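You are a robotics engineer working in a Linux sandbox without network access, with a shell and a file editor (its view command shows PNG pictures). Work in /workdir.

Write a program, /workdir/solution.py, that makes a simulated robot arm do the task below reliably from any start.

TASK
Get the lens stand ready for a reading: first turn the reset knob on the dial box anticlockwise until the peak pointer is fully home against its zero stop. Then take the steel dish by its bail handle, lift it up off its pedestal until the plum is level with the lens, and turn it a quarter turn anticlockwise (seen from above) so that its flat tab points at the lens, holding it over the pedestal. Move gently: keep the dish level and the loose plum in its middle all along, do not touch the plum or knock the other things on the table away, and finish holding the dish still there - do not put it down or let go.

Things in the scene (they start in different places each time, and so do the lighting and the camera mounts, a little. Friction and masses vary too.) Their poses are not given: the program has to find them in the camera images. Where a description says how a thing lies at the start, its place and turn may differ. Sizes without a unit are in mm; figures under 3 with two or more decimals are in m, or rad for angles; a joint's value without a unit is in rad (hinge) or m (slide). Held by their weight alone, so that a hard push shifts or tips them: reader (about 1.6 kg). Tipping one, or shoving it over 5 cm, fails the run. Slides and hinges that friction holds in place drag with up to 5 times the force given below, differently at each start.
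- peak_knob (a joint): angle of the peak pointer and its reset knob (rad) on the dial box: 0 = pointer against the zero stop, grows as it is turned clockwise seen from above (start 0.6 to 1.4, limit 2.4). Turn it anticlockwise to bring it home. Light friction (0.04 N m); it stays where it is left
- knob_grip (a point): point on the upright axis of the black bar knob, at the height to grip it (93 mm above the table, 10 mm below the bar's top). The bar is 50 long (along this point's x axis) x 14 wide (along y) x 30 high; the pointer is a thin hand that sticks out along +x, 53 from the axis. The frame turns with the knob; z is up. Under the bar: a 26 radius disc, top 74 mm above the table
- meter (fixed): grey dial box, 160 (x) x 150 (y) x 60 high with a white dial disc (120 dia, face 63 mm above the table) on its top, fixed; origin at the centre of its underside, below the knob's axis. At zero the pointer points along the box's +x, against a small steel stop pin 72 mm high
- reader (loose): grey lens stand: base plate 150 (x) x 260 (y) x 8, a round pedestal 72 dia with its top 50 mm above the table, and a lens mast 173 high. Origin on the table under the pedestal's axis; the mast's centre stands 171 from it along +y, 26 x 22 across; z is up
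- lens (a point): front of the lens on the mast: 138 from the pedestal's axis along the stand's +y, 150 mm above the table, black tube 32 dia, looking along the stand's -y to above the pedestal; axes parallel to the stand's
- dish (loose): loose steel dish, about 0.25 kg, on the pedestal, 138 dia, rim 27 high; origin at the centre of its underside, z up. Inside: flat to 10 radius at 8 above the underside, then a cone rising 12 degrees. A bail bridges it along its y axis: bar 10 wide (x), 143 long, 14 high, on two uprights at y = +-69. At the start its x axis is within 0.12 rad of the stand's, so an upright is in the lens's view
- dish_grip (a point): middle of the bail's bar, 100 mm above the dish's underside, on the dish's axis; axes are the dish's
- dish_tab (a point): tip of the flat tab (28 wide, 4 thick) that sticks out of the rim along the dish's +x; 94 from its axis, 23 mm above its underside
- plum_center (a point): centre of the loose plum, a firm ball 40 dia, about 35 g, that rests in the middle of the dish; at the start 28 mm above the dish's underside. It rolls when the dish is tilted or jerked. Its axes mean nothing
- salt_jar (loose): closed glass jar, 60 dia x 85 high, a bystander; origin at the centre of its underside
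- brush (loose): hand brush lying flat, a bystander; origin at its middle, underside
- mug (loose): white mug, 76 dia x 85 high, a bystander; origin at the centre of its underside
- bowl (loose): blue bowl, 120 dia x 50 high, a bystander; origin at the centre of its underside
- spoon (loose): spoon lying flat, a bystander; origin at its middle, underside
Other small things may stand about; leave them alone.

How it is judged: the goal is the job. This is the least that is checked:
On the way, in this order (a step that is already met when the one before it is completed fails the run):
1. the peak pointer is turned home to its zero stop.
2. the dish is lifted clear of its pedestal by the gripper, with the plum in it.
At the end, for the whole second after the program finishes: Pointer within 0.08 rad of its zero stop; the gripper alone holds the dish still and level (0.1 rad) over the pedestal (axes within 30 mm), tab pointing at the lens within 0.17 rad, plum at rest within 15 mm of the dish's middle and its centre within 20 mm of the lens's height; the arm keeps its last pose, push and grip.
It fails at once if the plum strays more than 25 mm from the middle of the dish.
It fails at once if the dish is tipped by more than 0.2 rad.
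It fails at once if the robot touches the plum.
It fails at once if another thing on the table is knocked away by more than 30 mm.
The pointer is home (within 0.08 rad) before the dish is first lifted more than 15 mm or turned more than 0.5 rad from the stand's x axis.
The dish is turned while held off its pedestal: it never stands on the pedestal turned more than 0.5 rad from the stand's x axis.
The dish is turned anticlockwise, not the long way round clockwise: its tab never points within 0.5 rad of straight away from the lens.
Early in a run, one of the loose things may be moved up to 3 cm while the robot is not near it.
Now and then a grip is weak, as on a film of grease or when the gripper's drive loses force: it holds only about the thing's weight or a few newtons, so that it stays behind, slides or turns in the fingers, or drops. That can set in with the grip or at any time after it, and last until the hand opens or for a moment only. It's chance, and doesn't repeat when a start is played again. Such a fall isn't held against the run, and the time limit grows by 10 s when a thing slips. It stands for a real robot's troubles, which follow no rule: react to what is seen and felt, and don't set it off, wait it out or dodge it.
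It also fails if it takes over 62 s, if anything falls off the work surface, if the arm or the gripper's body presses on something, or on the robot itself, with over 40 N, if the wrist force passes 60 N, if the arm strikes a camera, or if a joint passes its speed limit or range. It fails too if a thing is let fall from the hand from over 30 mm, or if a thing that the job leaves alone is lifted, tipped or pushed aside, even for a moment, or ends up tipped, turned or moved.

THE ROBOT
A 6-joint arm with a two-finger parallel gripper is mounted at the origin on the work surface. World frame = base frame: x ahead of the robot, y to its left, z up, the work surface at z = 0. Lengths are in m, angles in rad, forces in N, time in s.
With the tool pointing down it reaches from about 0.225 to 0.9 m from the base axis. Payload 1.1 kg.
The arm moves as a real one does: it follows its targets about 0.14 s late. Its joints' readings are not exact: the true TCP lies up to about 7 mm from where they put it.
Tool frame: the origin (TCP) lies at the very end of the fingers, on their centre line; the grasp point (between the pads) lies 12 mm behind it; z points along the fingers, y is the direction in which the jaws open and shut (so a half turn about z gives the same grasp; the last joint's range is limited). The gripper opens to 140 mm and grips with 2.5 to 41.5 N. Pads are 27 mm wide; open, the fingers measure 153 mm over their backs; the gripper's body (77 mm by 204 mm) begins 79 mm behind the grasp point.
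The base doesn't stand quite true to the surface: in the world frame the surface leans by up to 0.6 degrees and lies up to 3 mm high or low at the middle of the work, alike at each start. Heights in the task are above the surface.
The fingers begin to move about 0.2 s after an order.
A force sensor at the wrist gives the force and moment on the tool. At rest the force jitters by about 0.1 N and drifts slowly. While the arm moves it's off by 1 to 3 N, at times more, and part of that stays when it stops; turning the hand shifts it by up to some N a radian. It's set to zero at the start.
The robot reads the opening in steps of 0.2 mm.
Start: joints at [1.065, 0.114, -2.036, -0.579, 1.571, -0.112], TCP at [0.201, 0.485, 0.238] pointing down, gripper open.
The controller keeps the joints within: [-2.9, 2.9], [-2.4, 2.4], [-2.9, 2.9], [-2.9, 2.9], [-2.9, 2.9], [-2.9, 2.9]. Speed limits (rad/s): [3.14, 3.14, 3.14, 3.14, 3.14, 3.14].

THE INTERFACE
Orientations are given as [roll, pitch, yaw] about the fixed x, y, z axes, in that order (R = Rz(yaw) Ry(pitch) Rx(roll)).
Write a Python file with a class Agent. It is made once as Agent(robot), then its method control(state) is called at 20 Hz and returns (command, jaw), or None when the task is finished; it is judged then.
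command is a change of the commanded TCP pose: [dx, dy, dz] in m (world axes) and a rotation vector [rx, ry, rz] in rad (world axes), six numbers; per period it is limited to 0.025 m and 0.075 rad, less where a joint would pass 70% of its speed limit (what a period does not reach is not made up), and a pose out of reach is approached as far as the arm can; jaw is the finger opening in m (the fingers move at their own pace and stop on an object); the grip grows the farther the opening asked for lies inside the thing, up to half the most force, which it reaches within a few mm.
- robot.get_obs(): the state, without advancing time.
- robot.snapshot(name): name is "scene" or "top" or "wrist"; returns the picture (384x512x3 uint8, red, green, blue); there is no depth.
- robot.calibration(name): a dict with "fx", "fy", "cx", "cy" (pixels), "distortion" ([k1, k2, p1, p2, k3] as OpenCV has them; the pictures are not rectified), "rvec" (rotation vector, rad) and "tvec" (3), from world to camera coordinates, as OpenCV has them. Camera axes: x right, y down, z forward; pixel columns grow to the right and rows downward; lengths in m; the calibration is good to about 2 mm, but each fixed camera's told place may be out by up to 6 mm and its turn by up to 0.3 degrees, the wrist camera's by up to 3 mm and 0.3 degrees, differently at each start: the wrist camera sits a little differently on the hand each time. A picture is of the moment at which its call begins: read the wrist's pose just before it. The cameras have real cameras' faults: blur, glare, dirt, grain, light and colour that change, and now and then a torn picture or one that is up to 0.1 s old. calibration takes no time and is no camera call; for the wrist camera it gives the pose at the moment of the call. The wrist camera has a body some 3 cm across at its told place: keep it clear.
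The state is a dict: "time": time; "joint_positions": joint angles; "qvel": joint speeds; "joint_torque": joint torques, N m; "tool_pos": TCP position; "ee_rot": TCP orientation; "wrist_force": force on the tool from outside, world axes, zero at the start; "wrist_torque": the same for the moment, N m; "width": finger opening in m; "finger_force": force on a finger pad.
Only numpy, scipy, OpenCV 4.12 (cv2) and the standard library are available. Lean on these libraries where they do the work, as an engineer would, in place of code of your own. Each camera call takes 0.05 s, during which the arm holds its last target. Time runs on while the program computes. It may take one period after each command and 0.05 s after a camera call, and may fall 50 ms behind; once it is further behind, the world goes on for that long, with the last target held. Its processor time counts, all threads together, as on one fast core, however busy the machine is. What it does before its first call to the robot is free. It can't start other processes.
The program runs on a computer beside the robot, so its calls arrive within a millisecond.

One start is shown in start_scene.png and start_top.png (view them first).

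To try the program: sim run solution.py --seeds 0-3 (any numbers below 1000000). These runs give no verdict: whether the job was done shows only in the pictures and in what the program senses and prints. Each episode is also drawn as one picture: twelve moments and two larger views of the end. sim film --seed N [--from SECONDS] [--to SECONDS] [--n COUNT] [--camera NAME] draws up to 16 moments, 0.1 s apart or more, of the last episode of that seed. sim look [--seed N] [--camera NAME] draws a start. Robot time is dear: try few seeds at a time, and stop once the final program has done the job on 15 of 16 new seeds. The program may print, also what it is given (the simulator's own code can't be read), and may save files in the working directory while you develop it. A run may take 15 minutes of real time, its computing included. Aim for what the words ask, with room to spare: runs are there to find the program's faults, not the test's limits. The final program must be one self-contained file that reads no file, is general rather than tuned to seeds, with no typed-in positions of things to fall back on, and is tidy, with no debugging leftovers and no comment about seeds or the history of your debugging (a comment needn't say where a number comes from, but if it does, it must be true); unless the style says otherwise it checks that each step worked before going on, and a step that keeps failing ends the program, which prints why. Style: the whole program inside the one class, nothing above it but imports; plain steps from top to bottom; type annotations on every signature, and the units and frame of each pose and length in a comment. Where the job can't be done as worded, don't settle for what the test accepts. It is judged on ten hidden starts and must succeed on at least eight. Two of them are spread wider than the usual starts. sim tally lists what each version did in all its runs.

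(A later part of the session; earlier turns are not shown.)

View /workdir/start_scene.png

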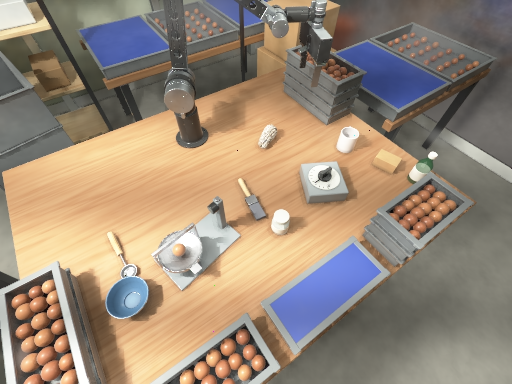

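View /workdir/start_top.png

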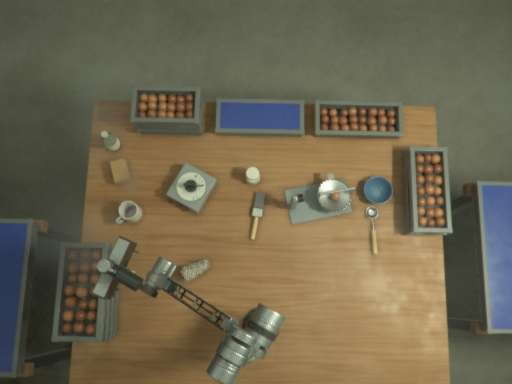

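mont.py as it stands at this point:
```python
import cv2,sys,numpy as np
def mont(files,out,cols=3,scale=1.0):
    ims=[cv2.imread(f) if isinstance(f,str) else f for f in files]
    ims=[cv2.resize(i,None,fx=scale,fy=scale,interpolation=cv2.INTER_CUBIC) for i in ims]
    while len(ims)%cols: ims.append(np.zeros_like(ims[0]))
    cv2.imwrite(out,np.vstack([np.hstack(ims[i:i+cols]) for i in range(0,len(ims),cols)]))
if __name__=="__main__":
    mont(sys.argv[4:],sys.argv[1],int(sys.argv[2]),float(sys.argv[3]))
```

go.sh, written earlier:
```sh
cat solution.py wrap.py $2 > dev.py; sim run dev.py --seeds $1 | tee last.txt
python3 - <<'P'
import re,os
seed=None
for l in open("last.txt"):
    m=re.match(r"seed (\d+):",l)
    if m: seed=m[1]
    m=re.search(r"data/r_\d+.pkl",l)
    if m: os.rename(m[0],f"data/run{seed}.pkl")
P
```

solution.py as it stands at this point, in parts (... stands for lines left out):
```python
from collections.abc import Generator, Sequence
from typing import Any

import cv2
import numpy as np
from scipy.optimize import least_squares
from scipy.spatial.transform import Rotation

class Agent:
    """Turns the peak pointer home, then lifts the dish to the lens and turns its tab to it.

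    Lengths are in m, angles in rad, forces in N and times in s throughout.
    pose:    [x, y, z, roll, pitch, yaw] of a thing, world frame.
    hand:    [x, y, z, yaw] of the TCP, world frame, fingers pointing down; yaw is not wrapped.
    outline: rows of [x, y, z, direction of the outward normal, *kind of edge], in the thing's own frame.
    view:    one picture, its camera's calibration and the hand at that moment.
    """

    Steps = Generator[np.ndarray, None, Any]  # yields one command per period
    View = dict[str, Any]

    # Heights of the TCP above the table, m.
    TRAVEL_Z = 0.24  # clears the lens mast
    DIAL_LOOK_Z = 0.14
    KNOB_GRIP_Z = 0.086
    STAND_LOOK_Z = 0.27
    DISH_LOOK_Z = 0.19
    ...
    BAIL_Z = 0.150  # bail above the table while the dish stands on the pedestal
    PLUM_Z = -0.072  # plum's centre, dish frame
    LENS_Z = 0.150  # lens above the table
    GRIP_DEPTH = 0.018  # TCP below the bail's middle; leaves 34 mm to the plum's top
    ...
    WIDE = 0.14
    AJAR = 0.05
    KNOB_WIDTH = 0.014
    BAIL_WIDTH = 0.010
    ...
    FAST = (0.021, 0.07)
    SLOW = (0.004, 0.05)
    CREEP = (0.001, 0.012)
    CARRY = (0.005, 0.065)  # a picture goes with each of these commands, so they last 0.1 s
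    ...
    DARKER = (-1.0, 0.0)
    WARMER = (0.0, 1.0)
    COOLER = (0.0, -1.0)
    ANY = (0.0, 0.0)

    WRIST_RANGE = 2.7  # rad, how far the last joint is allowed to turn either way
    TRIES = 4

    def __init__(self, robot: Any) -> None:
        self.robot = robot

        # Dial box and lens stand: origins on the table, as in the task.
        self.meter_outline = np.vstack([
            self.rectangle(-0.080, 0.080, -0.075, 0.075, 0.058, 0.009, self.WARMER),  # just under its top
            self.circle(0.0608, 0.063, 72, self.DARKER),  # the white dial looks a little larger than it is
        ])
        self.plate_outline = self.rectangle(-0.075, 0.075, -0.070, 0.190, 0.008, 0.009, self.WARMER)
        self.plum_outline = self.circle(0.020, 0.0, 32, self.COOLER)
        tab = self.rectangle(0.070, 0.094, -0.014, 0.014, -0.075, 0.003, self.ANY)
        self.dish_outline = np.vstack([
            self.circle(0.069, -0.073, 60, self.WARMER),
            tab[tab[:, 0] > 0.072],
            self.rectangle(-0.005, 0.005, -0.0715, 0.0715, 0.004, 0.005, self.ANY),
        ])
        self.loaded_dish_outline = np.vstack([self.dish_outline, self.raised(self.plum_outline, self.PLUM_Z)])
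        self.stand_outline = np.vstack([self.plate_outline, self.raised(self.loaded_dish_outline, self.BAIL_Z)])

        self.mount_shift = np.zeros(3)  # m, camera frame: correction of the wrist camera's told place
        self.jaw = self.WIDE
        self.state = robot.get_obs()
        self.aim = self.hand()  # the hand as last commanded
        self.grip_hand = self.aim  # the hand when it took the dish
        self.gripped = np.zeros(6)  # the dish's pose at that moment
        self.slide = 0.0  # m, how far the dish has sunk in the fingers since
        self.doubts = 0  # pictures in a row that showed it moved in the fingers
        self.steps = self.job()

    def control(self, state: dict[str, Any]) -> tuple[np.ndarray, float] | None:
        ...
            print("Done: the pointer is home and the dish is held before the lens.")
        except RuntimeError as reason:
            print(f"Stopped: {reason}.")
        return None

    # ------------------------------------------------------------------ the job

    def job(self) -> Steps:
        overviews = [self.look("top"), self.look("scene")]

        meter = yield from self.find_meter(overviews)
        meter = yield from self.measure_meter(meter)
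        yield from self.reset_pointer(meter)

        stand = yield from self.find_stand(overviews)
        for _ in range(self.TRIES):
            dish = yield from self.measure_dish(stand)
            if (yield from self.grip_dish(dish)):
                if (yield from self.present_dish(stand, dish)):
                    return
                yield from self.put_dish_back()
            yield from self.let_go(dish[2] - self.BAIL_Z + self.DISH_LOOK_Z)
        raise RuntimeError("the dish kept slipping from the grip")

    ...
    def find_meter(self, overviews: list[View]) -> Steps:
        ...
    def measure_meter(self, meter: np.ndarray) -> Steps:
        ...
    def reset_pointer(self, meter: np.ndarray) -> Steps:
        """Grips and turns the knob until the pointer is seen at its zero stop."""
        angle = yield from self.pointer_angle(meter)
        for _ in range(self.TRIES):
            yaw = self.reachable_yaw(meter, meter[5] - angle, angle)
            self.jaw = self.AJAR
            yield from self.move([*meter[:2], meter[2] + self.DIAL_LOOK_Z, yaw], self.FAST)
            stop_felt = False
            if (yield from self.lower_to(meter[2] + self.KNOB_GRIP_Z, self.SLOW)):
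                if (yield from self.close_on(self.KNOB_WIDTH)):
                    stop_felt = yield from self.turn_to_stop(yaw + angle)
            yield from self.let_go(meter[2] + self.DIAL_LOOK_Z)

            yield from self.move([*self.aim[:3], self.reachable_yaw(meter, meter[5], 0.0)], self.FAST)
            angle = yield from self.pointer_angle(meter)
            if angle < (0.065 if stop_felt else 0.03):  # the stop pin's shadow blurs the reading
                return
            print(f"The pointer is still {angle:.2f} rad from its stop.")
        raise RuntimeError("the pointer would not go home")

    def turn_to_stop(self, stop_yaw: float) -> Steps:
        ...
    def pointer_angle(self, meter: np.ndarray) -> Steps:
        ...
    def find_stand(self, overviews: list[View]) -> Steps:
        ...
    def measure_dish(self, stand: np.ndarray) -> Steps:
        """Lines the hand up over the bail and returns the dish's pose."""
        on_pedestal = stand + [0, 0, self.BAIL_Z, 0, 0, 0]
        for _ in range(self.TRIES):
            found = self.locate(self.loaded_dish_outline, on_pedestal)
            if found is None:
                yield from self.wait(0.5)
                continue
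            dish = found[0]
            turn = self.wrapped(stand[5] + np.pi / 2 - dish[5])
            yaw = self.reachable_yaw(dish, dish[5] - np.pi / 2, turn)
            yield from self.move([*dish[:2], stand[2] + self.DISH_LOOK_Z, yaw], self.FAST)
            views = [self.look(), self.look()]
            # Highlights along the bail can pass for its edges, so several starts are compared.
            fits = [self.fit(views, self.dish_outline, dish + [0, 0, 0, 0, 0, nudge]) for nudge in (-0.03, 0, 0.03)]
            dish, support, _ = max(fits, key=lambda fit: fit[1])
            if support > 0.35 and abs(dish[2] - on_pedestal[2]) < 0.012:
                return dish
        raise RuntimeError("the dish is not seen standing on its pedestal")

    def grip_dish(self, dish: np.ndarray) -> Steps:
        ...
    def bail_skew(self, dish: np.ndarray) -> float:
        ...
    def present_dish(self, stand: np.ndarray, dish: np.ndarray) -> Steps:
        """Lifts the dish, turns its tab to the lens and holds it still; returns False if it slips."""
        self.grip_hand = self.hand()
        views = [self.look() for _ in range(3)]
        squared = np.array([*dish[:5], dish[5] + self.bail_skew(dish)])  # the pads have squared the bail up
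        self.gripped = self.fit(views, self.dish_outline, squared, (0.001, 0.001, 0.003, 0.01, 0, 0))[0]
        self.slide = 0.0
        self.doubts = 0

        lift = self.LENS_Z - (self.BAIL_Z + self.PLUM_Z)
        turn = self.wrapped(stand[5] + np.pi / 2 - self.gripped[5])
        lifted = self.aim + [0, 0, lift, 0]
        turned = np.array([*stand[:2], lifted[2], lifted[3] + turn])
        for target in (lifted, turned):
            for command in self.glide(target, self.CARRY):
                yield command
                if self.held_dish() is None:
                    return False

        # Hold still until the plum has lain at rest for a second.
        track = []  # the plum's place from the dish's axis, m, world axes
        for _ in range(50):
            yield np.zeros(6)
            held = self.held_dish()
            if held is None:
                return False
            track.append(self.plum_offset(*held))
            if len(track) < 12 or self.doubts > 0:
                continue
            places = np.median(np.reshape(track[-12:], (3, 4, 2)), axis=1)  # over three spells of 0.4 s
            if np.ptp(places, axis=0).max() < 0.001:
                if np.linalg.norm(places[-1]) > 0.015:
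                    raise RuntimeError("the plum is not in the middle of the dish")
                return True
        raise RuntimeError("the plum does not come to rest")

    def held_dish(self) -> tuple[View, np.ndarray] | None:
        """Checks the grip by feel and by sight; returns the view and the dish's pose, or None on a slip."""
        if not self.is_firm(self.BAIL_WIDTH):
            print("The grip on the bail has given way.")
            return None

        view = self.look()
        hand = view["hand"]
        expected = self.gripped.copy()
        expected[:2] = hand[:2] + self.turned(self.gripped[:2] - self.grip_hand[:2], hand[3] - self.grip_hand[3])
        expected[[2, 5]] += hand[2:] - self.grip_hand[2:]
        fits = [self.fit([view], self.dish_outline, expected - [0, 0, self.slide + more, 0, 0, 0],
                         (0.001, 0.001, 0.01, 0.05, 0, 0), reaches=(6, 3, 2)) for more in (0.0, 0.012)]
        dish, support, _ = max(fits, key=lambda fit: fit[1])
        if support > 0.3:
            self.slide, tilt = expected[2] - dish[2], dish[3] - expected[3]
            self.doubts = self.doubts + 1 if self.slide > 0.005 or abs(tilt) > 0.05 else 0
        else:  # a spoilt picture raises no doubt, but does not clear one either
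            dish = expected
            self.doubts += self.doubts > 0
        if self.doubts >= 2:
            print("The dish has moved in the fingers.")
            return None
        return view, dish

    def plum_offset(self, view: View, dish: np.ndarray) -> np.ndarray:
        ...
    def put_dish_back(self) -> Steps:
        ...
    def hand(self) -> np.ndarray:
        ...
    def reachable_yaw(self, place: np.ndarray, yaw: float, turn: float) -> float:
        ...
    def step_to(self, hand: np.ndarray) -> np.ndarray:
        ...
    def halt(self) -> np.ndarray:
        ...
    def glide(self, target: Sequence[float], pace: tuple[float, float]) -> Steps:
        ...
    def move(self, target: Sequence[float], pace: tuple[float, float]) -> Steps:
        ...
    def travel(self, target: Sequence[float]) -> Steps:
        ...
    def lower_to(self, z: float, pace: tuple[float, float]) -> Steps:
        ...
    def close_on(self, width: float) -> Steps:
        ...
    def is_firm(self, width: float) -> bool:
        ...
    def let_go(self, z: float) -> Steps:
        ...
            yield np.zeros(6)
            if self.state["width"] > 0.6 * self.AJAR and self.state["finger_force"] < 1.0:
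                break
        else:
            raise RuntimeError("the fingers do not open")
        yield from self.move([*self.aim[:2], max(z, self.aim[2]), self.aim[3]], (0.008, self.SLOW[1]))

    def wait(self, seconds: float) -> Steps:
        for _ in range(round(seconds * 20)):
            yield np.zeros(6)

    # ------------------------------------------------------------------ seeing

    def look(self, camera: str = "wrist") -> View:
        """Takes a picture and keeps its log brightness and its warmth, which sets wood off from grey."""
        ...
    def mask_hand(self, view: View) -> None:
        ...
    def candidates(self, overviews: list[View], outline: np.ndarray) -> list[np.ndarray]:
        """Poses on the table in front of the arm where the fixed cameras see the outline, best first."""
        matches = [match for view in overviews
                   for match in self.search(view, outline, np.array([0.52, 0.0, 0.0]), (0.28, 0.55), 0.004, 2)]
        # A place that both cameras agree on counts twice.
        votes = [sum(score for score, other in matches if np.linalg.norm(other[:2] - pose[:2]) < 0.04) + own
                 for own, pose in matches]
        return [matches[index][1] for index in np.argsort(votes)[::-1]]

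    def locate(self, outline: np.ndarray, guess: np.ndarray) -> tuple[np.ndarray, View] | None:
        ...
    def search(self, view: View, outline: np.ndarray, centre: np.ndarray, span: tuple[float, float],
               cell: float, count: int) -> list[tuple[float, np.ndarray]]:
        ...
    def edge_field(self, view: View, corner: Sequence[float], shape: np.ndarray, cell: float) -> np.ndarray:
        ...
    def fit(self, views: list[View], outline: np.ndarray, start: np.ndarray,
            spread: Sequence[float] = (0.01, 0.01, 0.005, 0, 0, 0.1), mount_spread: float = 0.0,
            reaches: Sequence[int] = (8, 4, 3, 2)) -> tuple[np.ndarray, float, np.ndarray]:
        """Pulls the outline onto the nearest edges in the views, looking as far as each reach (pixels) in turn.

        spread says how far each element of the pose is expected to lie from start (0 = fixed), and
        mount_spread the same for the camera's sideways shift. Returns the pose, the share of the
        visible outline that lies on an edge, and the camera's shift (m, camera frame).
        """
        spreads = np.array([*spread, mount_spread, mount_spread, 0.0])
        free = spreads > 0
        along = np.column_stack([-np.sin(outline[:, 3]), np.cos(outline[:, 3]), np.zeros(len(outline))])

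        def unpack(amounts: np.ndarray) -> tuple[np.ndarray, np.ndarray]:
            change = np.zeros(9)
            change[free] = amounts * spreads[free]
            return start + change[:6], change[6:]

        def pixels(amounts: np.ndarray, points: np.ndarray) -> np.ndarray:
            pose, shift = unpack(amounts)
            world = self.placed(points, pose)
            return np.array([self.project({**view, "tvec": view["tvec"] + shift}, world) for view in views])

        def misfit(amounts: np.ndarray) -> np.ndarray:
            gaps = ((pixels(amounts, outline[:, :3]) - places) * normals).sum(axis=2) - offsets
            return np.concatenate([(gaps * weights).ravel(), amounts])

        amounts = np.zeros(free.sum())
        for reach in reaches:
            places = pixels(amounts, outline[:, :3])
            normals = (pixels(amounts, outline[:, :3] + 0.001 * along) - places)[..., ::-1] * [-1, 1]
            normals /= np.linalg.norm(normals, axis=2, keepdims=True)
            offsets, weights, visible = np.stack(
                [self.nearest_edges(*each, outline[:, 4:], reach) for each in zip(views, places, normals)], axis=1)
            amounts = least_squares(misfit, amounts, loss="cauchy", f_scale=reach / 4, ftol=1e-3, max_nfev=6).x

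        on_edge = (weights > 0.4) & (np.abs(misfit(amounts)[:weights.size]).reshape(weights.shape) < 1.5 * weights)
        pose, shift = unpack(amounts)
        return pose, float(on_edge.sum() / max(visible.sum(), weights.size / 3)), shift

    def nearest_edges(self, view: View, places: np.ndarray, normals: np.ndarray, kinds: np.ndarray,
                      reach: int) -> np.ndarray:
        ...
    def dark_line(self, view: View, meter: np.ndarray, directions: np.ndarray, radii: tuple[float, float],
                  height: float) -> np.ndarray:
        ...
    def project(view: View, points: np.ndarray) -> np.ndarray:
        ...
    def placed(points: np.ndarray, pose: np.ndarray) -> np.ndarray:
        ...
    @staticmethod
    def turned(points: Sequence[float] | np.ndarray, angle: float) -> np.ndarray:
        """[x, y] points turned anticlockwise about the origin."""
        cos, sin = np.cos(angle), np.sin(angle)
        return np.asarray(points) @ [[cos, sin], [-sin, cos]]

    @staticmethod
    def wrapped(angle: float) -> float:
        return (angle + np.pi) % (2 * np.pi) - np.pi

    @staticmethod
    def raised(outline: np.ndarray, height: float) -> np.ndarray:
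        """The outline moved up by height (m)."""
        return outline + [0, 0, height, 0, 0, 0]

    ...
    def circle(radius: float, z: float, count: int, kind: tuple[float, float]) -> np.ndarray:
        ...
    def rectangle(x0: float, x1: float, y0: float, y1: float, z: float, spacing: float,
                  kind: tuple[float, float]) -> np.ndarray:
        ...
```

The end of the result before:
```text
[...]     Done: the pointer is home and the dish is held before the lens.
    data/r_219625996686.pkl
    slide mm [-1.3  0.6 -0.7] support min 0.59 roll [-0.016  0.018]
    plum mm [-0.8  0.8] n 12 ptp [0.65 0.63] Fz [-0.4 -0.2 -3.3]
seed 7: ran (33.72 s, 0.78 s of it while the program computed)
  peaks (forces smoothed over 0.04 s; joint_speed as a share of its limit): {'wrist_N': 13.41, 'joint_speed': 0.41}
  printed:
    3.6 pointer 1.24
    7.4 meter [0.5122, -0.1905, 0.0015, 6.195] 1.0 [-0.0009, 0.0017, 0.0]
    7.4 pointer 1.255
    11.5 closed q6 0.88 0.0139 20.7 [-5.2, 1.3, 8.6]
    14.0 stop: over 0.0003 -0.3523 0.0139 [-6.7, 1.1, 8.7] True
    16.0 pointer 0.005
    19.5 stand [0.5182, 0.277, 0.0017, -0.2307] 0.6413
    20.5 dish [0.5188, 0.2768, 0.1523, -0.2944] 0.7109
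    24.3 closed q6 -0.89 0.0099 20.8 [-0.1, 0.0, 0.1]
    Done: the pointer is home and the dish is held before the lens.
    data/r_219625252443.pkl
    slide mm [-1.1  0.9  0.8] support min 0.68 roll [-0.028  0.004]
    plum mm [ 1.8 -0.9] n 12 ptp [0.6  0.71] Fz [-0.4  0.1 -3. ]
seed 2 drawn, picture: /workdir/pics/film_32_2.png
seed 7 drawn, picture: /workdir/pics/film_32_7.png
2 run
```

```bash
cd /workdir; python3 - <<'E'
s=open("solution.py").read()
def rep(a,b,n=1):
    global s
    assert s.count(a)==n,(s.count(a),a); s=s.replace(a,b)
rep("key=lambda fit: fit[1]","key=itemgetter(1)",2)
rep("from typing import Any","from operator import itemgetter\nfrom typing import Any")
rep("# A place that both cameras agree on counts twice.","# A match gains the score of any match that the other camera has at the same place.")
rep("  # the stop pin's shadow blurs the reading","  # the reading is good to about 0.03 rad")
rep("""    view:    one picture, its camera's calibration and the hand at that moment.
""","""    view:    one picture, its camera's calibration and the hand at that moment.
    support: the share of an outline's visible points that a fit has put on edges in the picture.
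""")
rep("""Returns the pose, the share of the
        visible outline that lies on an edge, and the camera's shift (m, camera frame).""","""Returns the pose, its support and the
        camera's shift (m, camera frame).""")
rep("""        # Dial box and lens stand: origins on the table, as in the task.
""","""        # Outlines, m. The dial box and the stand have their origins on the table, the dish in its bail.
""")
rep("""        lift = self.LENS_Z""","""        # Lift until the plum is level with the lens, then turn about the pedestal's axis.
        lift = self.LENS_Z""")
rep("""    def wait(self, seconds: float) -> Steps:
""","""    def wait(self, seconds: float) -> Steps:
        \"\"\"Holds the last target.\"\"\"
""")
rep("""    def wrapped(angle: float) -> float:
""","""    def wrapped(angle: float) -> float:
        \"\"\"The angle brought within half a turn of zero.\"\"\"
""")
rep("""    def job(self) -> Steps:
""","""    def job(self) -> Steps:
        \"\"\"The whole task, in order. A step that keeps failing raises RuntimeError with the reason.\"\"\"
""")
open("solution.py","w").write(s)
E
awk 'length>120{print FILENAME": "FNR}' solution.py; sed -n 285,480p solution.py; sim run solution.py --seeds 100-107
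```

```text
        """Checks the grip by feel and by sight; returns the view and the dish's pose, or None on a slip."""
        if not self.is_firm(self.BAIL_WIDTH):
            print("The grip on the bail has given way.")
            return None

        view = self.look()
        hand = view["hand"]
        expected = self.gripped.copy()
        expected[:2] = hand[:2] + self.turned(self.gripped[:2] - self.grip_hand[:2], hand[3] - self.grip_hand[3])
        expected[[2, 5]] += hand[2:] - self.grip_hand[2:]
        fits = [self.fit([view], self.dish_outline, expected - [0, 0, self.slide + more, 0, 0, 0],
                         (0.001, 0.001, 0.01, 0.05, 0, 0), reaches=(6, 3, 2)) for more in (0.0, 0.012)]
        dish, support, _ = max(fits, key=itemgetter(1))
        if support > 0.3:
            self.slide, tilt = expected[2] - dish[2], dish[3] - expected[3]
            self.doubts = self.doubts + 1 if self.slide > 0.005 or abs(tilt) > 0.05 else 0
        else:  # a spoilt picture raises no doubt, but does not clear one either
            dish = expected
            self.doubts += self.doubts > 0
        if self.doubts >= 2:
            print("The dish has moved in the fingers.")
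            return None
        return view, dish

    def plum_offset(self, view: View, dish: np.ndarray) -> np.ndarray:
        """The plum's place from the middle of the dish: [x, y], m, world axes."""
        middle = dish.copy()
        middle[:3] += Rotation.from_euler("xyz", dish[3:]).apply([0, 0, self.PLUM_Z])
        plum = self.fit([view], self.plum_outline, middle, (0.01, 0.01, 0, 0, 0, 0))[0]
        return plum[:2] - middle[:2]

    def put_dish_back(self) -> Steps:
        """Turns a slipping dish back while it is still in the air, then sets it down by feel."""
        landing = self.grip_hand + [0, 0, max(self.slide, 0.0), 0]
        above = np.array([*landing[:2], min(landing[2] + 0.010, self.aim[2]), landing[3]])
        for target, pace in ((above, (0.004, self.FAST[1])), (landing - [0, 0, 0.002, 0], self.CREEP)):
            unloaded = self.state["wrist_force"][2]
            for command in self.glide(target, pace):
                yield command
                if self.state["width"] < self.BAIL_WIDTH / 2 or self.state["wrist_force"][2] - unloaded > 6.0:
                    yield self.halt()
                    return
        yield from self.wait(0.2)

    # ------------------------------------------------------------------ moving

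    def hand(self) -> np.ndarray:
        """The hand as the joints now read."""
        state = self.robot.get_obs()
        joints = state["joint_positions"]
        unwrapped = joints[0] - joints[5]
        return np.array([*state["tool_pos"], unwrapped + self.wrapped(state["ee_rot"][2] - unwrapped)])

    def reachable_yaw(self, place: np.ndarray, yaw: float, turn: float) -> float:
        """The yaw, or failing that its half turn, from which the hand over place can go on by turn."""
        x, y = self.state["tool_pos"][:2]
        base = self.state["joint_positions"][0] + np.arctan2(place[1], place[0]) - np.arctan2(y, x)
        nearest = base + self.wrapped(yaw + turn / 2 - base) - turn / 2
        if abs(nearest + turn / 2 - base) + abs(turn) / 2 < self.WRIST_RANGE:
            return nearest
        return nearest - np.copysign(np.pi, nearest + turn / 2 - base)

    def step_to(self, hand: np.ndarray) -> np.ndarray:
        """The command that takes the commanded hand to this one."""
        change, self.aim = hand - self.aim, hand
        return np.array([*change[:3], 0.0, 0.0, change[3]])

    def halt(self) -> np.ndarray:
        """The command that stops a descent at the height the hand has reached."""
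        return self.step_to(np.array([*self.aim[:2], self.hand()[2], self.aim[3]]))

    def glide(self, target: Sequence[float], pace: tuple[float, float]) -> Steps:
        """Commands a straight move that starts and ends softly."""
        start, way = self.aim, np.asarray(target) - self.aim
        count = int(np.pi / 2 * max(np.linalg.norm(way[:3]) / pace[0], abs(way[3]) / pace[1])) + 3
        for phase in np.linspace(0, np.pi, count + 1)[1:]:
            yield self.step_to(start + way * (1 - np.cos(phase)) / 2)

    def move(self, target: Sequence[float], pace: tuple[float, float]) -> Steps:
        """Moves through free space and checks that the hand has come to rest at the target."""
        for _ in range(self.TRIES):
            yield from self.glide(target, pace)
            yield from self.wait(0.4)
            self.aim = self.hand()
            if np.linalg.norm(self.aim[:3] - target[:3]) < 0.003 and abs(self.aim[3] - target[3]) < 0.02:
                return
        raise RuntimeError("the arm does not reach its target")

    def travel(self, target: Sequence[float]) -> Steps:
        """Goes across the table above everything on it, with the fingers out of the camera's way."""
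        self.jaw = self.WIDE
        if self.aim[2] < self.TRAVEL_Z - 0.01:
            yield from self.glide([*self.aim[:2], self.TRAVEL_Z, self.aim[3]], self.FAST)
        yield from self.move(target, self.FAST)

    def lower_to(self, z: float, pace: tuple[float, float]) -> Steps:
        """Goes straight down to height z (world frame); stops and returns False on meeting something."""
        unloaded = self.state["wrist_force"][2]
        for command in self.glide([*self.aim[:2], z, self.aim[3]], pace):
            yield command
            if self.state["wrist_force"][2] - unloaded > 6.0:
                yield self.halt()
                return False
        yield from self.wait(0.2)
        return True

    def close_on(self, width: float) -> Steps:
        """Closes the fingers softly on a bar this wide; returns whether they hold it firmly."""
        self.jaw = width + 0.012
        yield from self.wait(0.4)
        while self.jaw > 0.0:
            self.jaw = max(self.jaw - 0.0012, 0.0)
            yield np.zeros(6)
        yield from self.wait(0.4)
        if self.is_firm(width):
            return True
        print(f"Poor grip: {self.state['width'] * 1000:.1f} mm, {self.state['finger_force']:.1f} N.")
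        return False

    def is_firm(self, width: float) -> bool:
        """Whether the fingers hold something this wide with close to their full 20 N."""
        return abs(self.state["width"] - width) < 0.004 and self.state["finger_force"] > 15.0

    def let_go(self, z: float) -> Steps:
        """Opens the fingers and then rises to height z (world frame), or stays if already higher."""
        self.jaw = self.AJAR
        for _ in range(40):
            yield np.zeros(6)
            if self.state["width"] > 0.6 * self.AJAR and self.state["finger_force"] < 1.0:
                break
        else:
            raise RuntimeError("the fingers do not open")
        yield from self.move([*self.aim[:2], max(z, self.aim[2]), self.aim[3]], (0.008, self.SLOW[1]))

    def wait(self, seconds: float) -> Steps:
        """Holds the last target."""
        for _ in range(round(seconds * 20)):
            yield np.zeros(6)

    # ------------------------------------------------------------------ seeing

    def look(self, camera: str = "wrist") -> View:
        """Takes a picture and keeps its log brightness and its warmth, which sets wood off from grey."""
        hand, told = self.hand(), self.robot.calibration(camera)
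        picture = cv2.GaussianBlur(self.robot.snapshot(camera).astype(np.float32), (0, 0), 0.8)
        red, green, blue = cv2.split(picture)
        total = red + green + blue + 30.0
        view = {
            "image": cv2.merge([np.log(total), 2.5 * (red - blue) / total]),
            "clear": np.ones(total.shape, np.uint8),  # 1 where the hand does not hide the scene
            "matrix": np.array([[told["fx"], 0, told["cx"]], [0, told["fy"], told["cy"]], [0, 0, 1]]),
            "distortion": np.asarray(told["distortion"], float),
            "rvec": np.asarray(told["rvec"], float),
            "tvec": np.asarray(told["tvec"], float),
            "hand": hand,
        }
        if camera == "wrist":
            view["tvec"] = view["tvec"] + self.mount_shift
            self.mask_hand(view)
        return view

    def mask_hand(self, view: View) -> None:
        """Marks the fingers and the gripper's body, with a margin, as hiding the scene."""
        half = self.state["width"] / 2
        # Corners in m from the TCP: x towards the camera, y along the jaws, z up.
        fingers = [[(x, side * (half + y), z) for x in (-0.016, 0.016)
                    for y, z in ((-0.002, 0.0), (0.007, 0.0), (-0.002, 0.08), (0.018, 0.08))]
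                   for side in (-1, 1)]
        pose = np.array([*view["hand"][:3], 0, 0, view["hand"][3]])
        for corners in fingers:
            pixels = self.project({**view, "distortion": None}, self.placed(np.array(corners), pose))
            cv2.fillConvexPoly(view["clear"], cv2.convexHull(pixels.astype(np.int32)), 0)
        view["clear"][320 if half < 0.04 else 345:] = 0  # the body fills the picture's lowest rows

    def candidates(self, overviews: list[View], outline: np.ndarray) -> list[np.ndarray]:
        """Poses on the table in front of the arm where the fixed cameras see the outline, best first."""
        matches = [match for view in overviews
                   for match in self.search(view, outline, np.array([0.52, 0.0, 0.0]), (0.28, 0.55), 0.004, 2)]
        # A match gains the score of any match that the other camera has at the same place.
        votes = [sum(score for score, other in matches if np.linalg.norm(other[:2] - pose[:2]) < 0.04) + own
                 for own, pose in matches]
        return [matches[index][1] for index in np.argsort(votes)[::-1]]

    def locate(self, outline: np.ndarray, guess: np.ndarray) -> tuple[np.ndarray, View] | None:
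        """Finds the outline near a guessed pose with the wrist camera; returns its pose and the view."""
        for _ in range(2):
            view = self.look()
            score, pose = self.search(view, outline, guess[:3], (0.06, 0.06), 0.003, 1)[0]
            pose, support, _ = self.fit([view], outline, pose)
            if score > 0.25 and support > 0.3:
                return pose, view
        return None

    def search(self, view: View, outline: np.ndarray, centre: np.ndarray, span: tuple[float, float],
               cell: float, count: int) -> list[tuple[float, np.ndarray]]:
        """Tries the outline at every yaw on a level grid; returns the best few (score, pose).
seed 100: ran (32.58 s, 0.78 s of it while the program computed)
  peaks (forces smoothed over 0.04 s; joint_speed as a share of its limit): {'wrist_N': 8.78, 'joint_speed': 0.41}
  printed:
    Done: the pointer is home and the dish is held before the lens.
seed 101: ran (34.53 s, 0.72 s of it while the program computed)
  peaks (forces smoothed over 0.04 s; joint_speed as a share of its limit): {'wrist_N': 3.36, 'joint_speed': 0.5}
  printed:
    Done: the pointer is home and the dish is held before the lens.
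seed 102: ran (31.97 s, 0.77 s of it while the program computed)
  peaks (forces smoothed over 0.04 s; joint_speed as a share of its limit): {'wrist_N': 3.22, 'joint_speed': 0.41}
  printed:
    Done: the pointer is home and the dish is held before the lens.
seed 103: ran (34.58 s, 0.72 s of it while the program computed)
  peaks (forces smoothed over 0.04 s; joint_speed as a share of its limit): {'wrist_N': 2.99, 'joint_speed': 0.45}
  printed:
    Done: the pointer is home and the dish is held before the lens.
seed 104: ran (31.35 s, 0.8 s of it while the program computed)
  peaks (forces smoothed over 0.04 s; joint_speed as a share of its limit): {'wrist_N': 10.6, 'joint_speed': 0.41}
  printed:
    Done: the pointer is home and the dish is held before the lens.
seed 105: ran (31.97 s, 0.82 s of it while the program computed)
  peaks (forces smoothed over 0.04 s; joint_speed as a share of its limit): {'wrist_N': 17.46, 'joint_speed': 0.41}
  printed:
    Done: the pointer is home and the dish is held before the lens.
seed 106: ran (33.72 s, 0.72 s of it while the program computed)
  peaks (forces smoothed over 0.04 s; joint_speed as a share of its limit): {'wrist_N': 9.45, 'joint_speed': 0.6}
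  printed:
    Done: the pointer is home and the dish is held before the lens.
seed 107: ran (32.06 s, 0.71 s of it while the program computed)
  peaks (forces smoothed over 0.04 s; joint_speed as a share of its limit): {'wrist_N': 10.08, 'joint_speed': 0.41}
  printed:
    Done: the pointer is home and the dish is held before the lens.
seed 100 drawn, picture: /workdir/pics/film_40_100.png
seed 101 drawn, picture: /workdir/pics/film_40_101.png
seed 102 drawn, picture: /workdir/pics/film_40_102.png
seed 103 drawn, picture: /workdir/pics/film_40_103.png
seed 104 drawn, picture: /workdir/pics/film_40_104.png
seed 105 drawn, picture: /workdir/pics/film_40_105.png
seed 106 drawn, picture: /workdir/pics/film_40_106.png
seed 107 drawn, picture: /workdir/pics/film_40_107.png
8 run
```

```bash
cd /workdir; sim run solution.py --seeds 108-115; python3 - <<'E'
import cv2,glob
from mont import mont
for nm,r in(("a.png",range(100,108)),("b.png",range(108,116))):
    mont([cv2.imread(glob.glob(f"pics/film_*_{s}.png")[0])[675:] for s in r],nm,2,.83)
E
```

View /workdir/a.png

View /workdir/b.png

```text
seed 108: ran (39.53 s, 0.68 s of it while the program computed)
  peaks (forces smoothed over 0.04 s; joint_speed as a share of its limit): {'wrist_N': 13.72, 'joint_speed': 0.41}
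  printed:
    The dish has moved in the fingers.
    Done: the pointer is home and the dish is held before the lens.
seed 109: ran (34.03 s, 0.62 s of it while the program computed)
  peaks (forces smoothed over 0.04 s; joint_speed as a share of its limit): {'wrist_N': 2.76, 'joint_speed': 0.64}
  printed:
    Done: the pointer is home and the dish is held before the lens.
seed 110: ran (34.78 s, 0.73 s of it while the program computed)
  peaks (forces smoothed over 0.04 s; joint_speed as a share of its limit): {'wrist_N': 3.6, 'joint_speed': 0.62}
  printed:
    Done: the pointer is home and the dish is held before the lens.
seed 111: ran (33.05 s, 0.7 s of it while the program computed)
  peaks (forces smoothed over 0.04 s; joint_speed as a share of its limit): {'wrist_N': 4.63, 'joint_speed': 0.41}
  printed:
    Done: the pointer is home and the dish is held before the lens.
seed 112: ran (31.93 s, 0.78 s of it while the program computed)
  peaks (forces smoothed over 0.04 s; joint_speed as a share of its limit): {'wrist_N': 13.05, 'joint_speed': 0.41}
  printed:
    Done: the pointer is home and the dish is held before the lens.
seed 113: ran (38.36 s, 0.66 s of it while the program computed)
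  peaks (forces smoothed over 0.04 s; joint_speed as a share of its limit): {'wrist_N': 10.74, 'joint_speed': 0.41}
  printed:
    Poor grip: 9.9 mm, 7.3 N.
    Done: the pointer is home and the dish is held before the lens.
seed 114: ran (33.43 s, 0.68 s of it while the program computed)
  peaks (forces smoothed over 0.04 s; joint_speed as a share of its limit): {'wrist_N': 7.38, 'joint_speed': 0.61}
  printed:
    Done: the pointer is home and the dish is held before the lens.
seed 115: ran (33.81 s, 0.71 s of it while the program computed)
  peaks (forces smoothed over 0.04 s; joint_speed as a share of its limit): {'wrist_N': 6.58, 'joint_speed': 0.6}
  printed:
    Done: the pointer is home and the dish is held before the lens.
seed 108 drawn, picture: /workdir/pics/film_48_108.png
seed 109 drawn, picture: /workdir/pics/film_48_109.png
seed 110 drawn, picture: /workdir/pics/film_48_110.png
seed 111 drawn, picture: /workdir/pics/film_48_111.png
seed 112 drawn, picture: /workdir/pics/film_48_112.png
seed 113 drawn, picture: /workdir/pics/film_48_113.png
seed 114 drawn, picture: /workdir/pics/film_48_114.png
seed 115 drawn, picture: /workdir/pics/film_48_115.png
8 run
```

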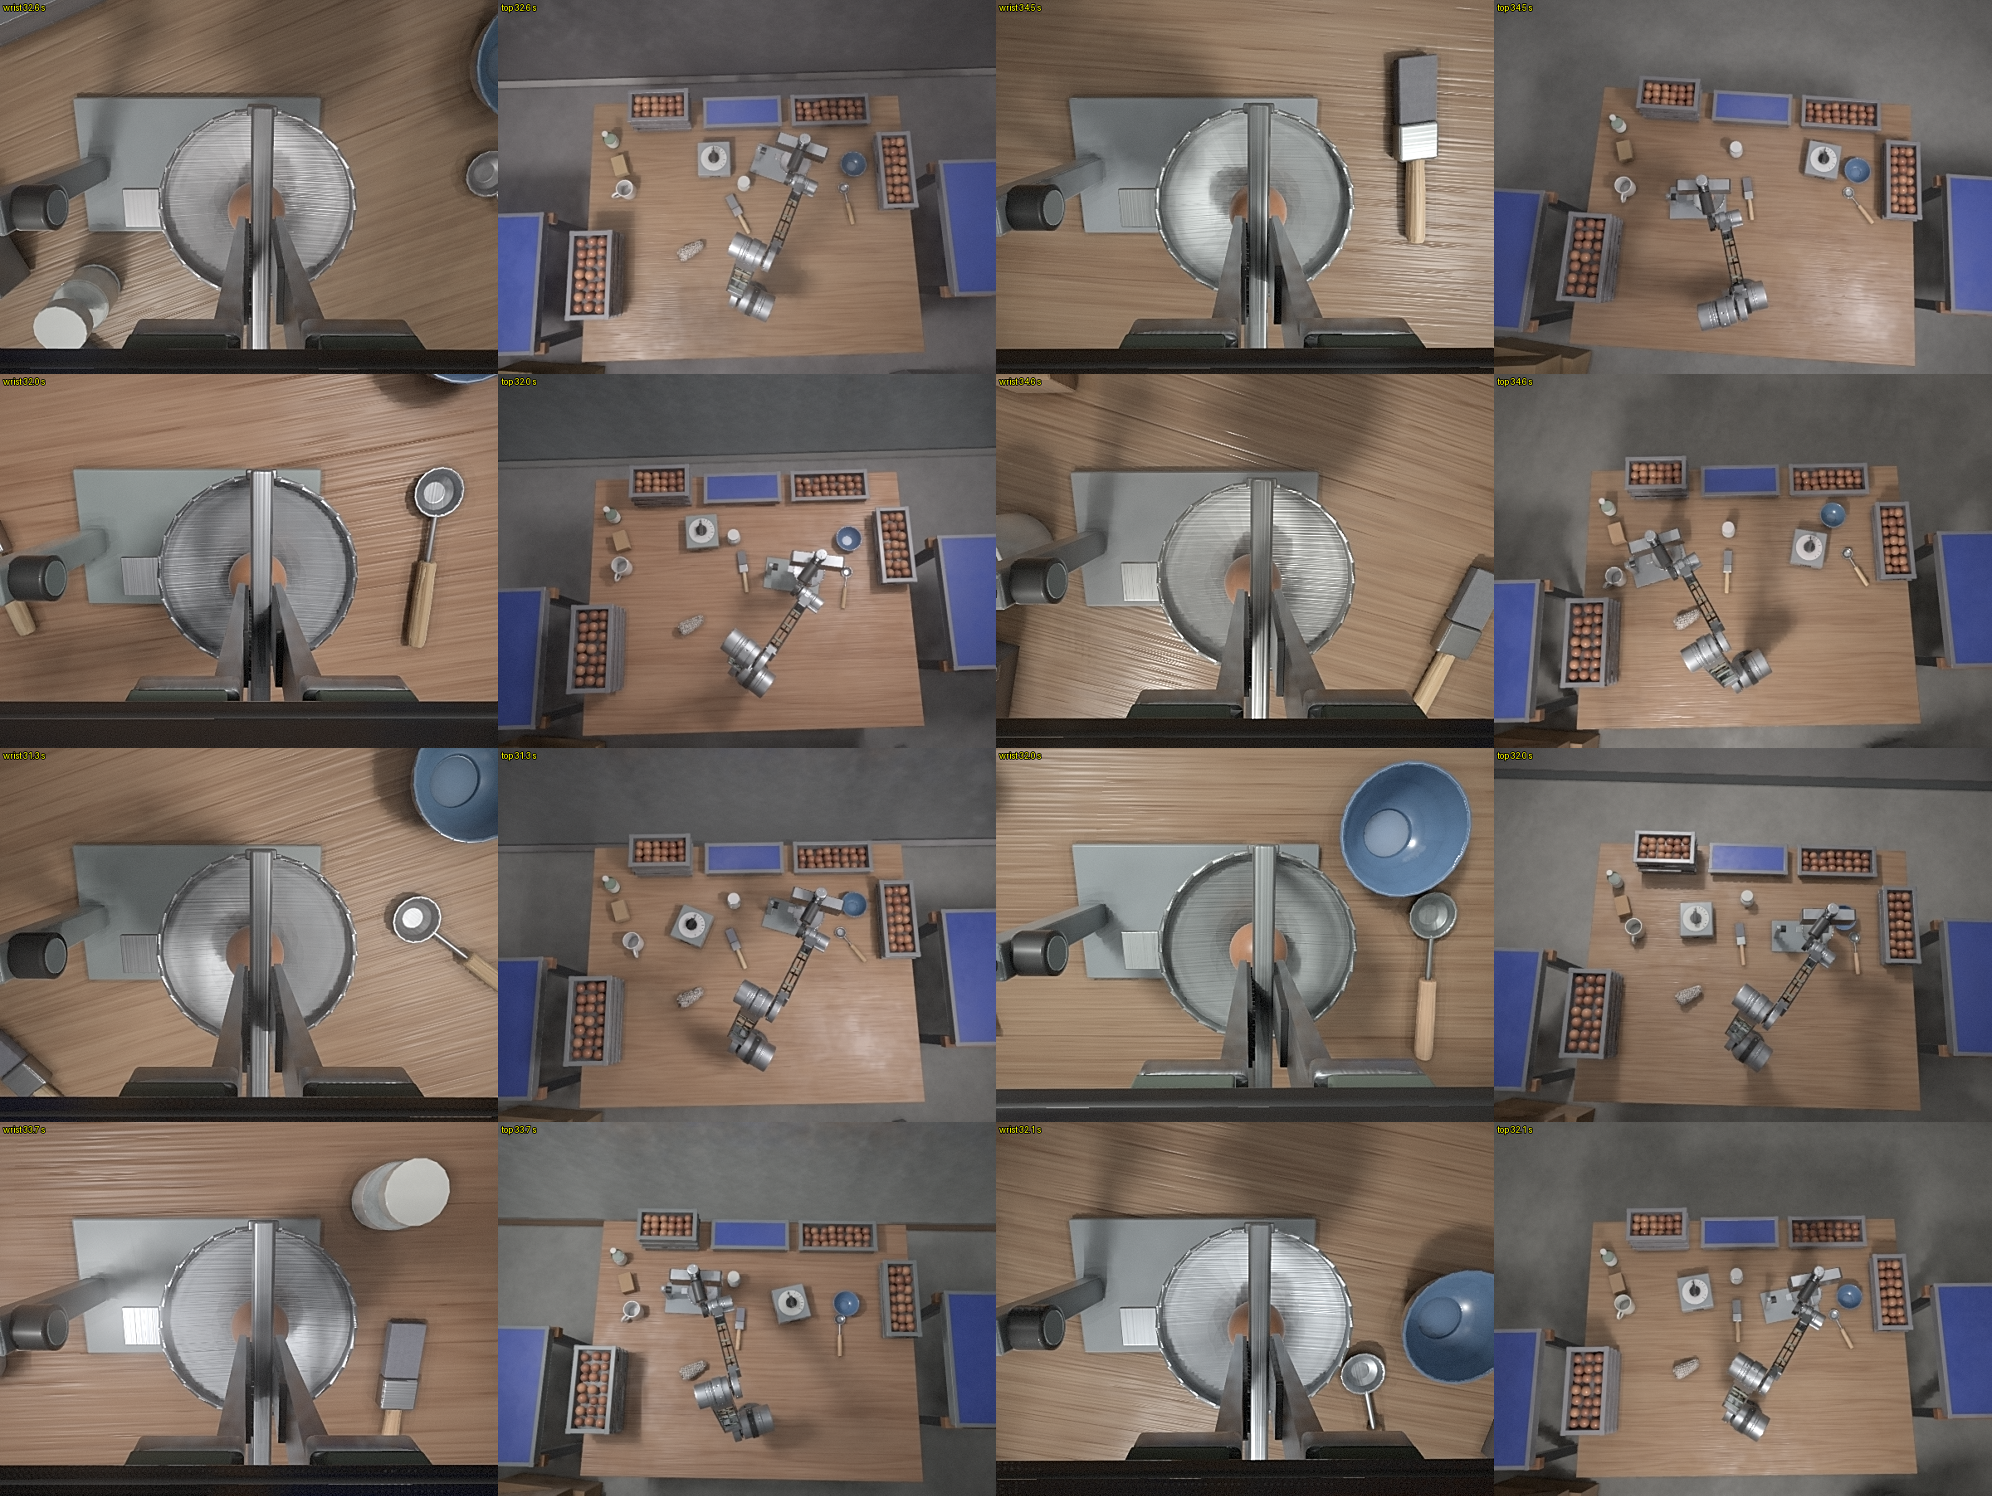

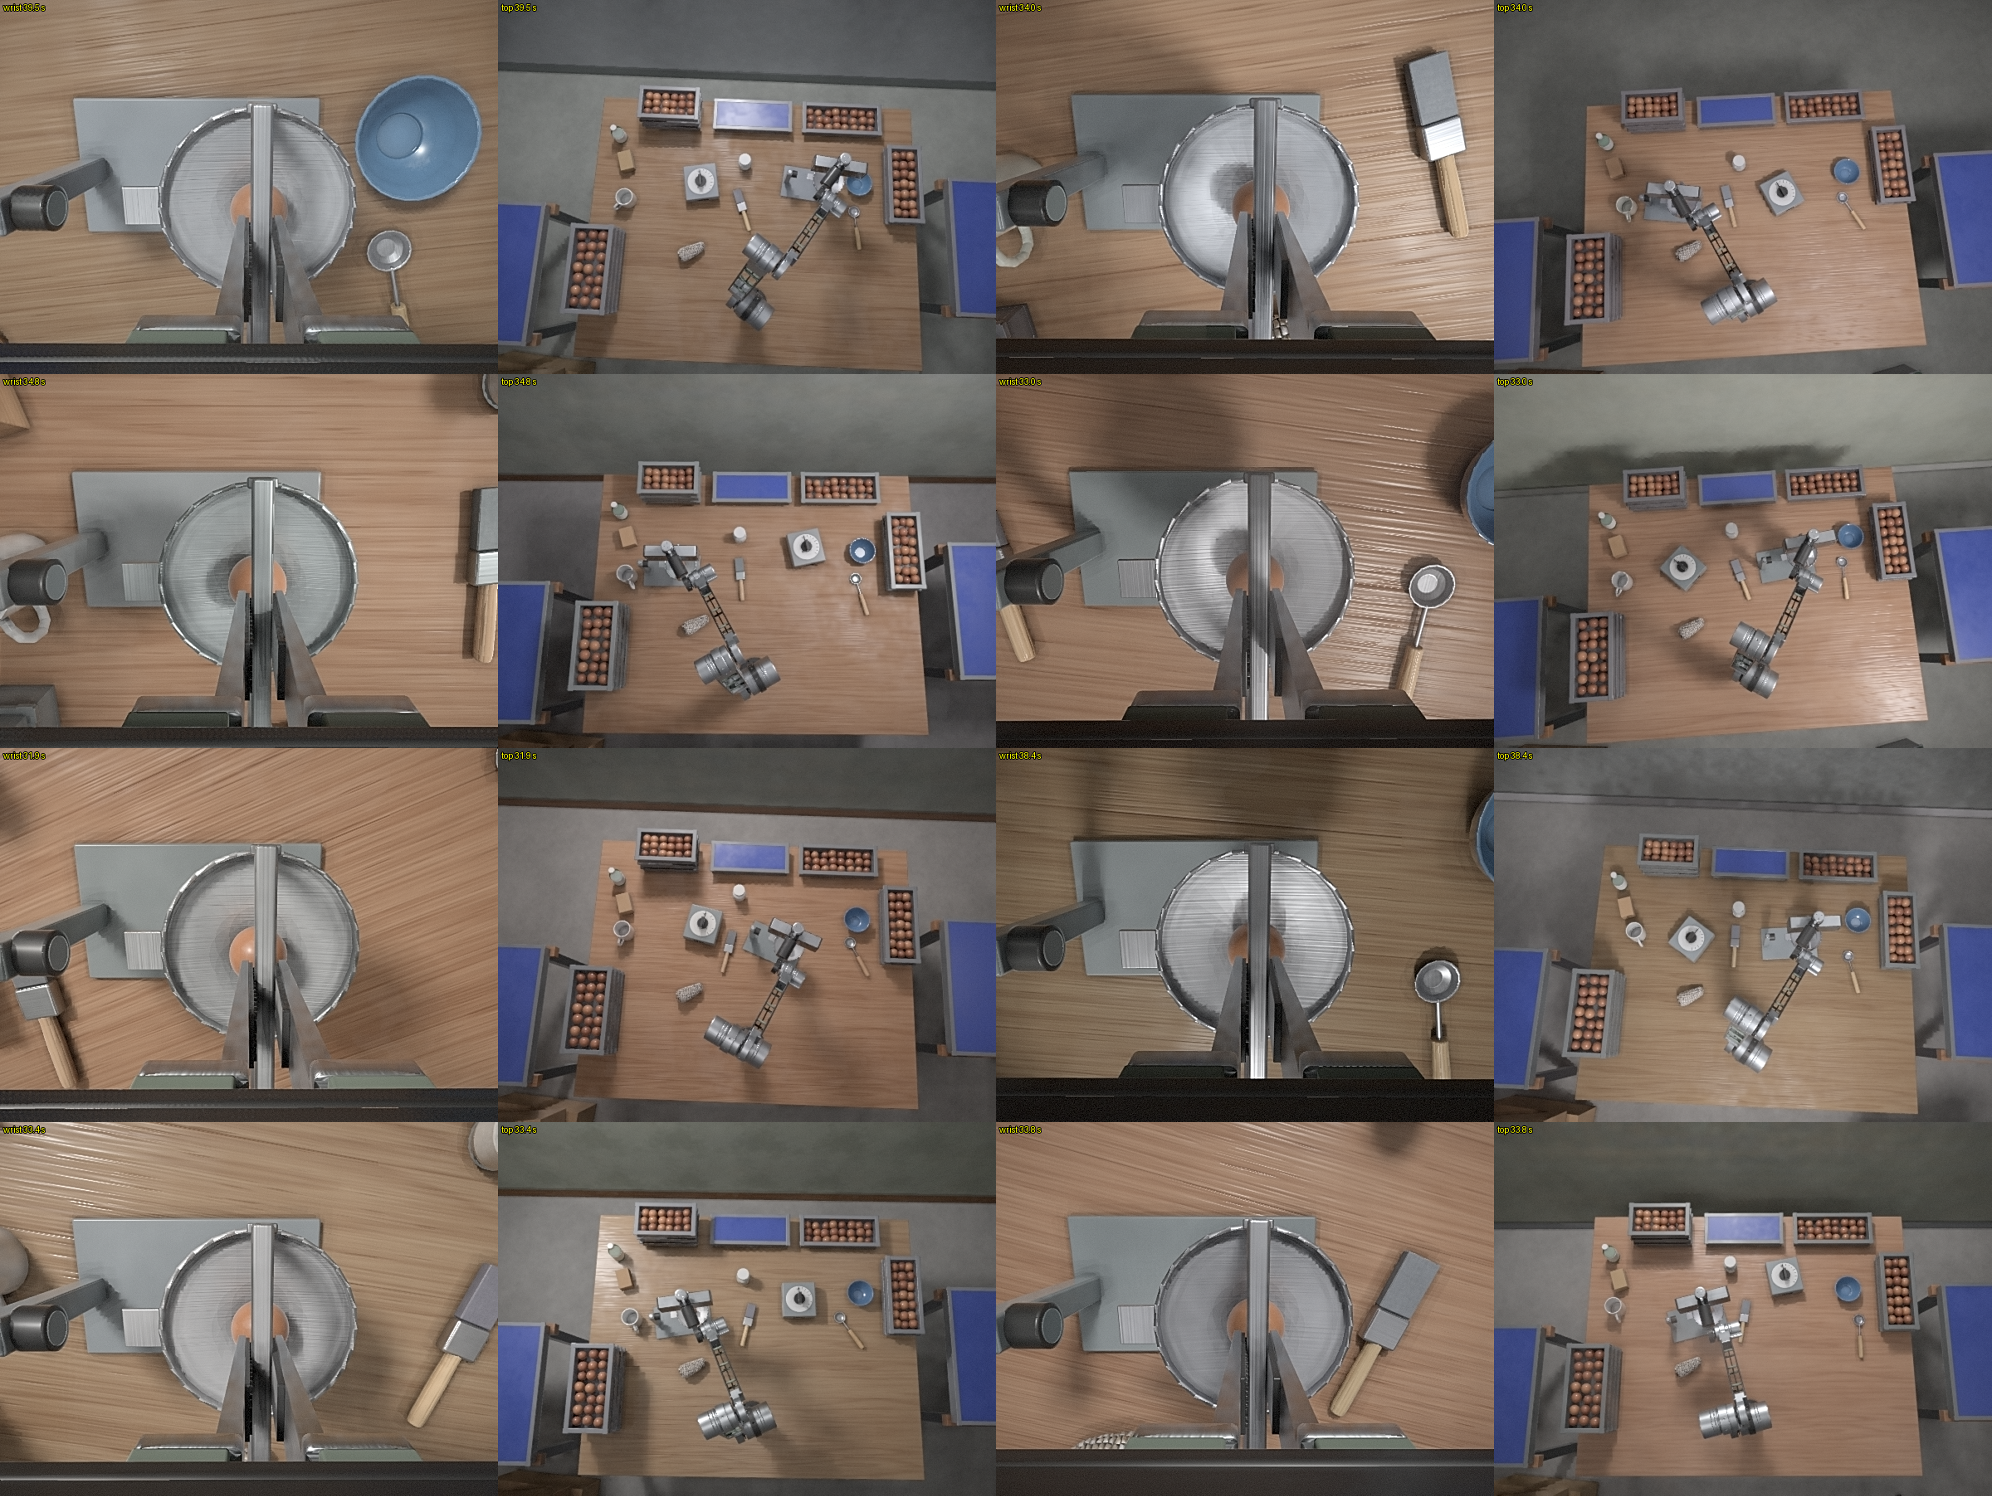

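```bash
cd /workdir; sim film --seed 108 --from 22.5 --to 27 --n 16 --camera wrist; sim tally; ls pics | grep part
```

```text
picture: /workdir/pics/part_1_108.png
version 1, probe0.py: 1 runs, on seeds 0; peak wrist force 0 N, highest fall 0 mm, largest shift of a thing to be left alone 0 mm
version 2, probe1.py: 8 runs, on seeds 0-7; peak wrist force 0 N, highest fall 0 mm, largest shift of a thing to be left alone 0 mm
version 3, probe2.py: 6 runs, on seeds 0-5; peak wrist force 1 N, highest fall 0 mm, largest shift of a thing to be left alone 0 mm
version 4, dev.py: 3 runs, on seeds 0-2; peak wrist force 14 N, highest fall 0 mm, largest shift of a thing to be left alone 0 mm
version 5, dev.py: 8 runs, on seeds 3-10; peak wrist force 15 N, highest fall 0 mm, largest shift of a thing to be left alone 0 mm
version 6, dev.py: 1 runs, on seeds 1; peak wrist force 11 N, highest fall 2 mm, largest shift of a thing to be left alone 0 mm
version 7, dev.py: 1 runs, on seeds 2; peak wrist force 10 N, highest fall 31 mm, largest shift of a thing to be left alone 0 mm
version 8, dev.py: 1 runs, on seeds 4; peak wrist force 14 N, highest fall 57 mm, largest shift of a thing to be left alone 0 mm
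version 9, dev.py: 1 runs, on seeds 7; peak wrist force 51 N, highest fall 0 mm, largest shift of a thing to be left alone 0 mm
version 10, dev.py: 2 runs, on seeds 2,7; peak wrist force 13 N, highest fall 0 mm, largest shift of a thing to be left alone 0 mm
version 11, solution.py as it stands: 16 runs, on seeds 100-115; peak wrist force 18 N, highest fall 0 mm, largest shift of a thing to be left alone 0 mm
part_0_4.png
part_1_108.png
```

View /workdir/pics/part_1_108.png

```bash
cd /workdir; mkdir -p scratch; mv probe*.py t*.py inj*.py dev.py wrap.py off.py coarse.py mont.py go.sh last.txt a.png b.png c.png data scratch/; rm -rf __pycache__; ls; grep -nE "seed|open\(|pickle" solution.py
```

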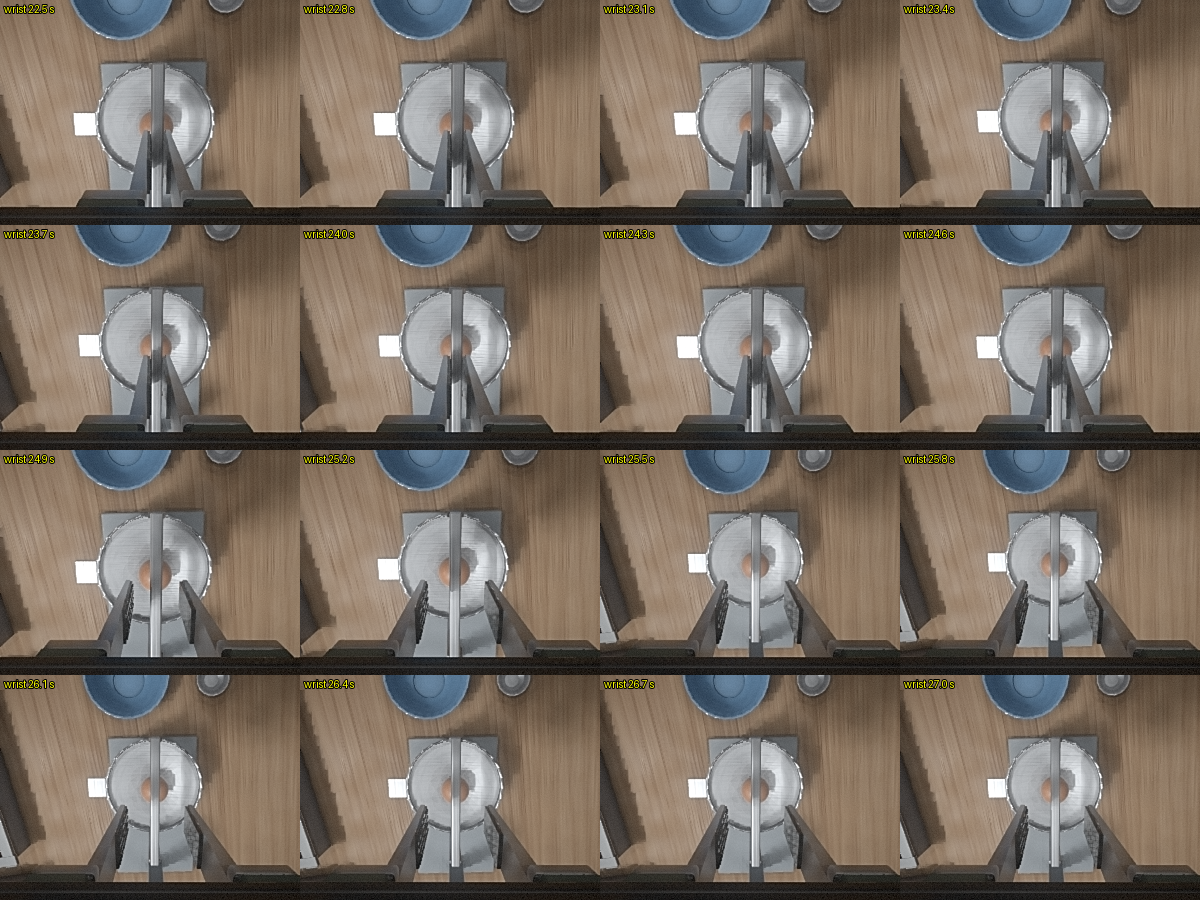

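```text
pics
scratch
solution.py
start_scene.png
start_top.png
```

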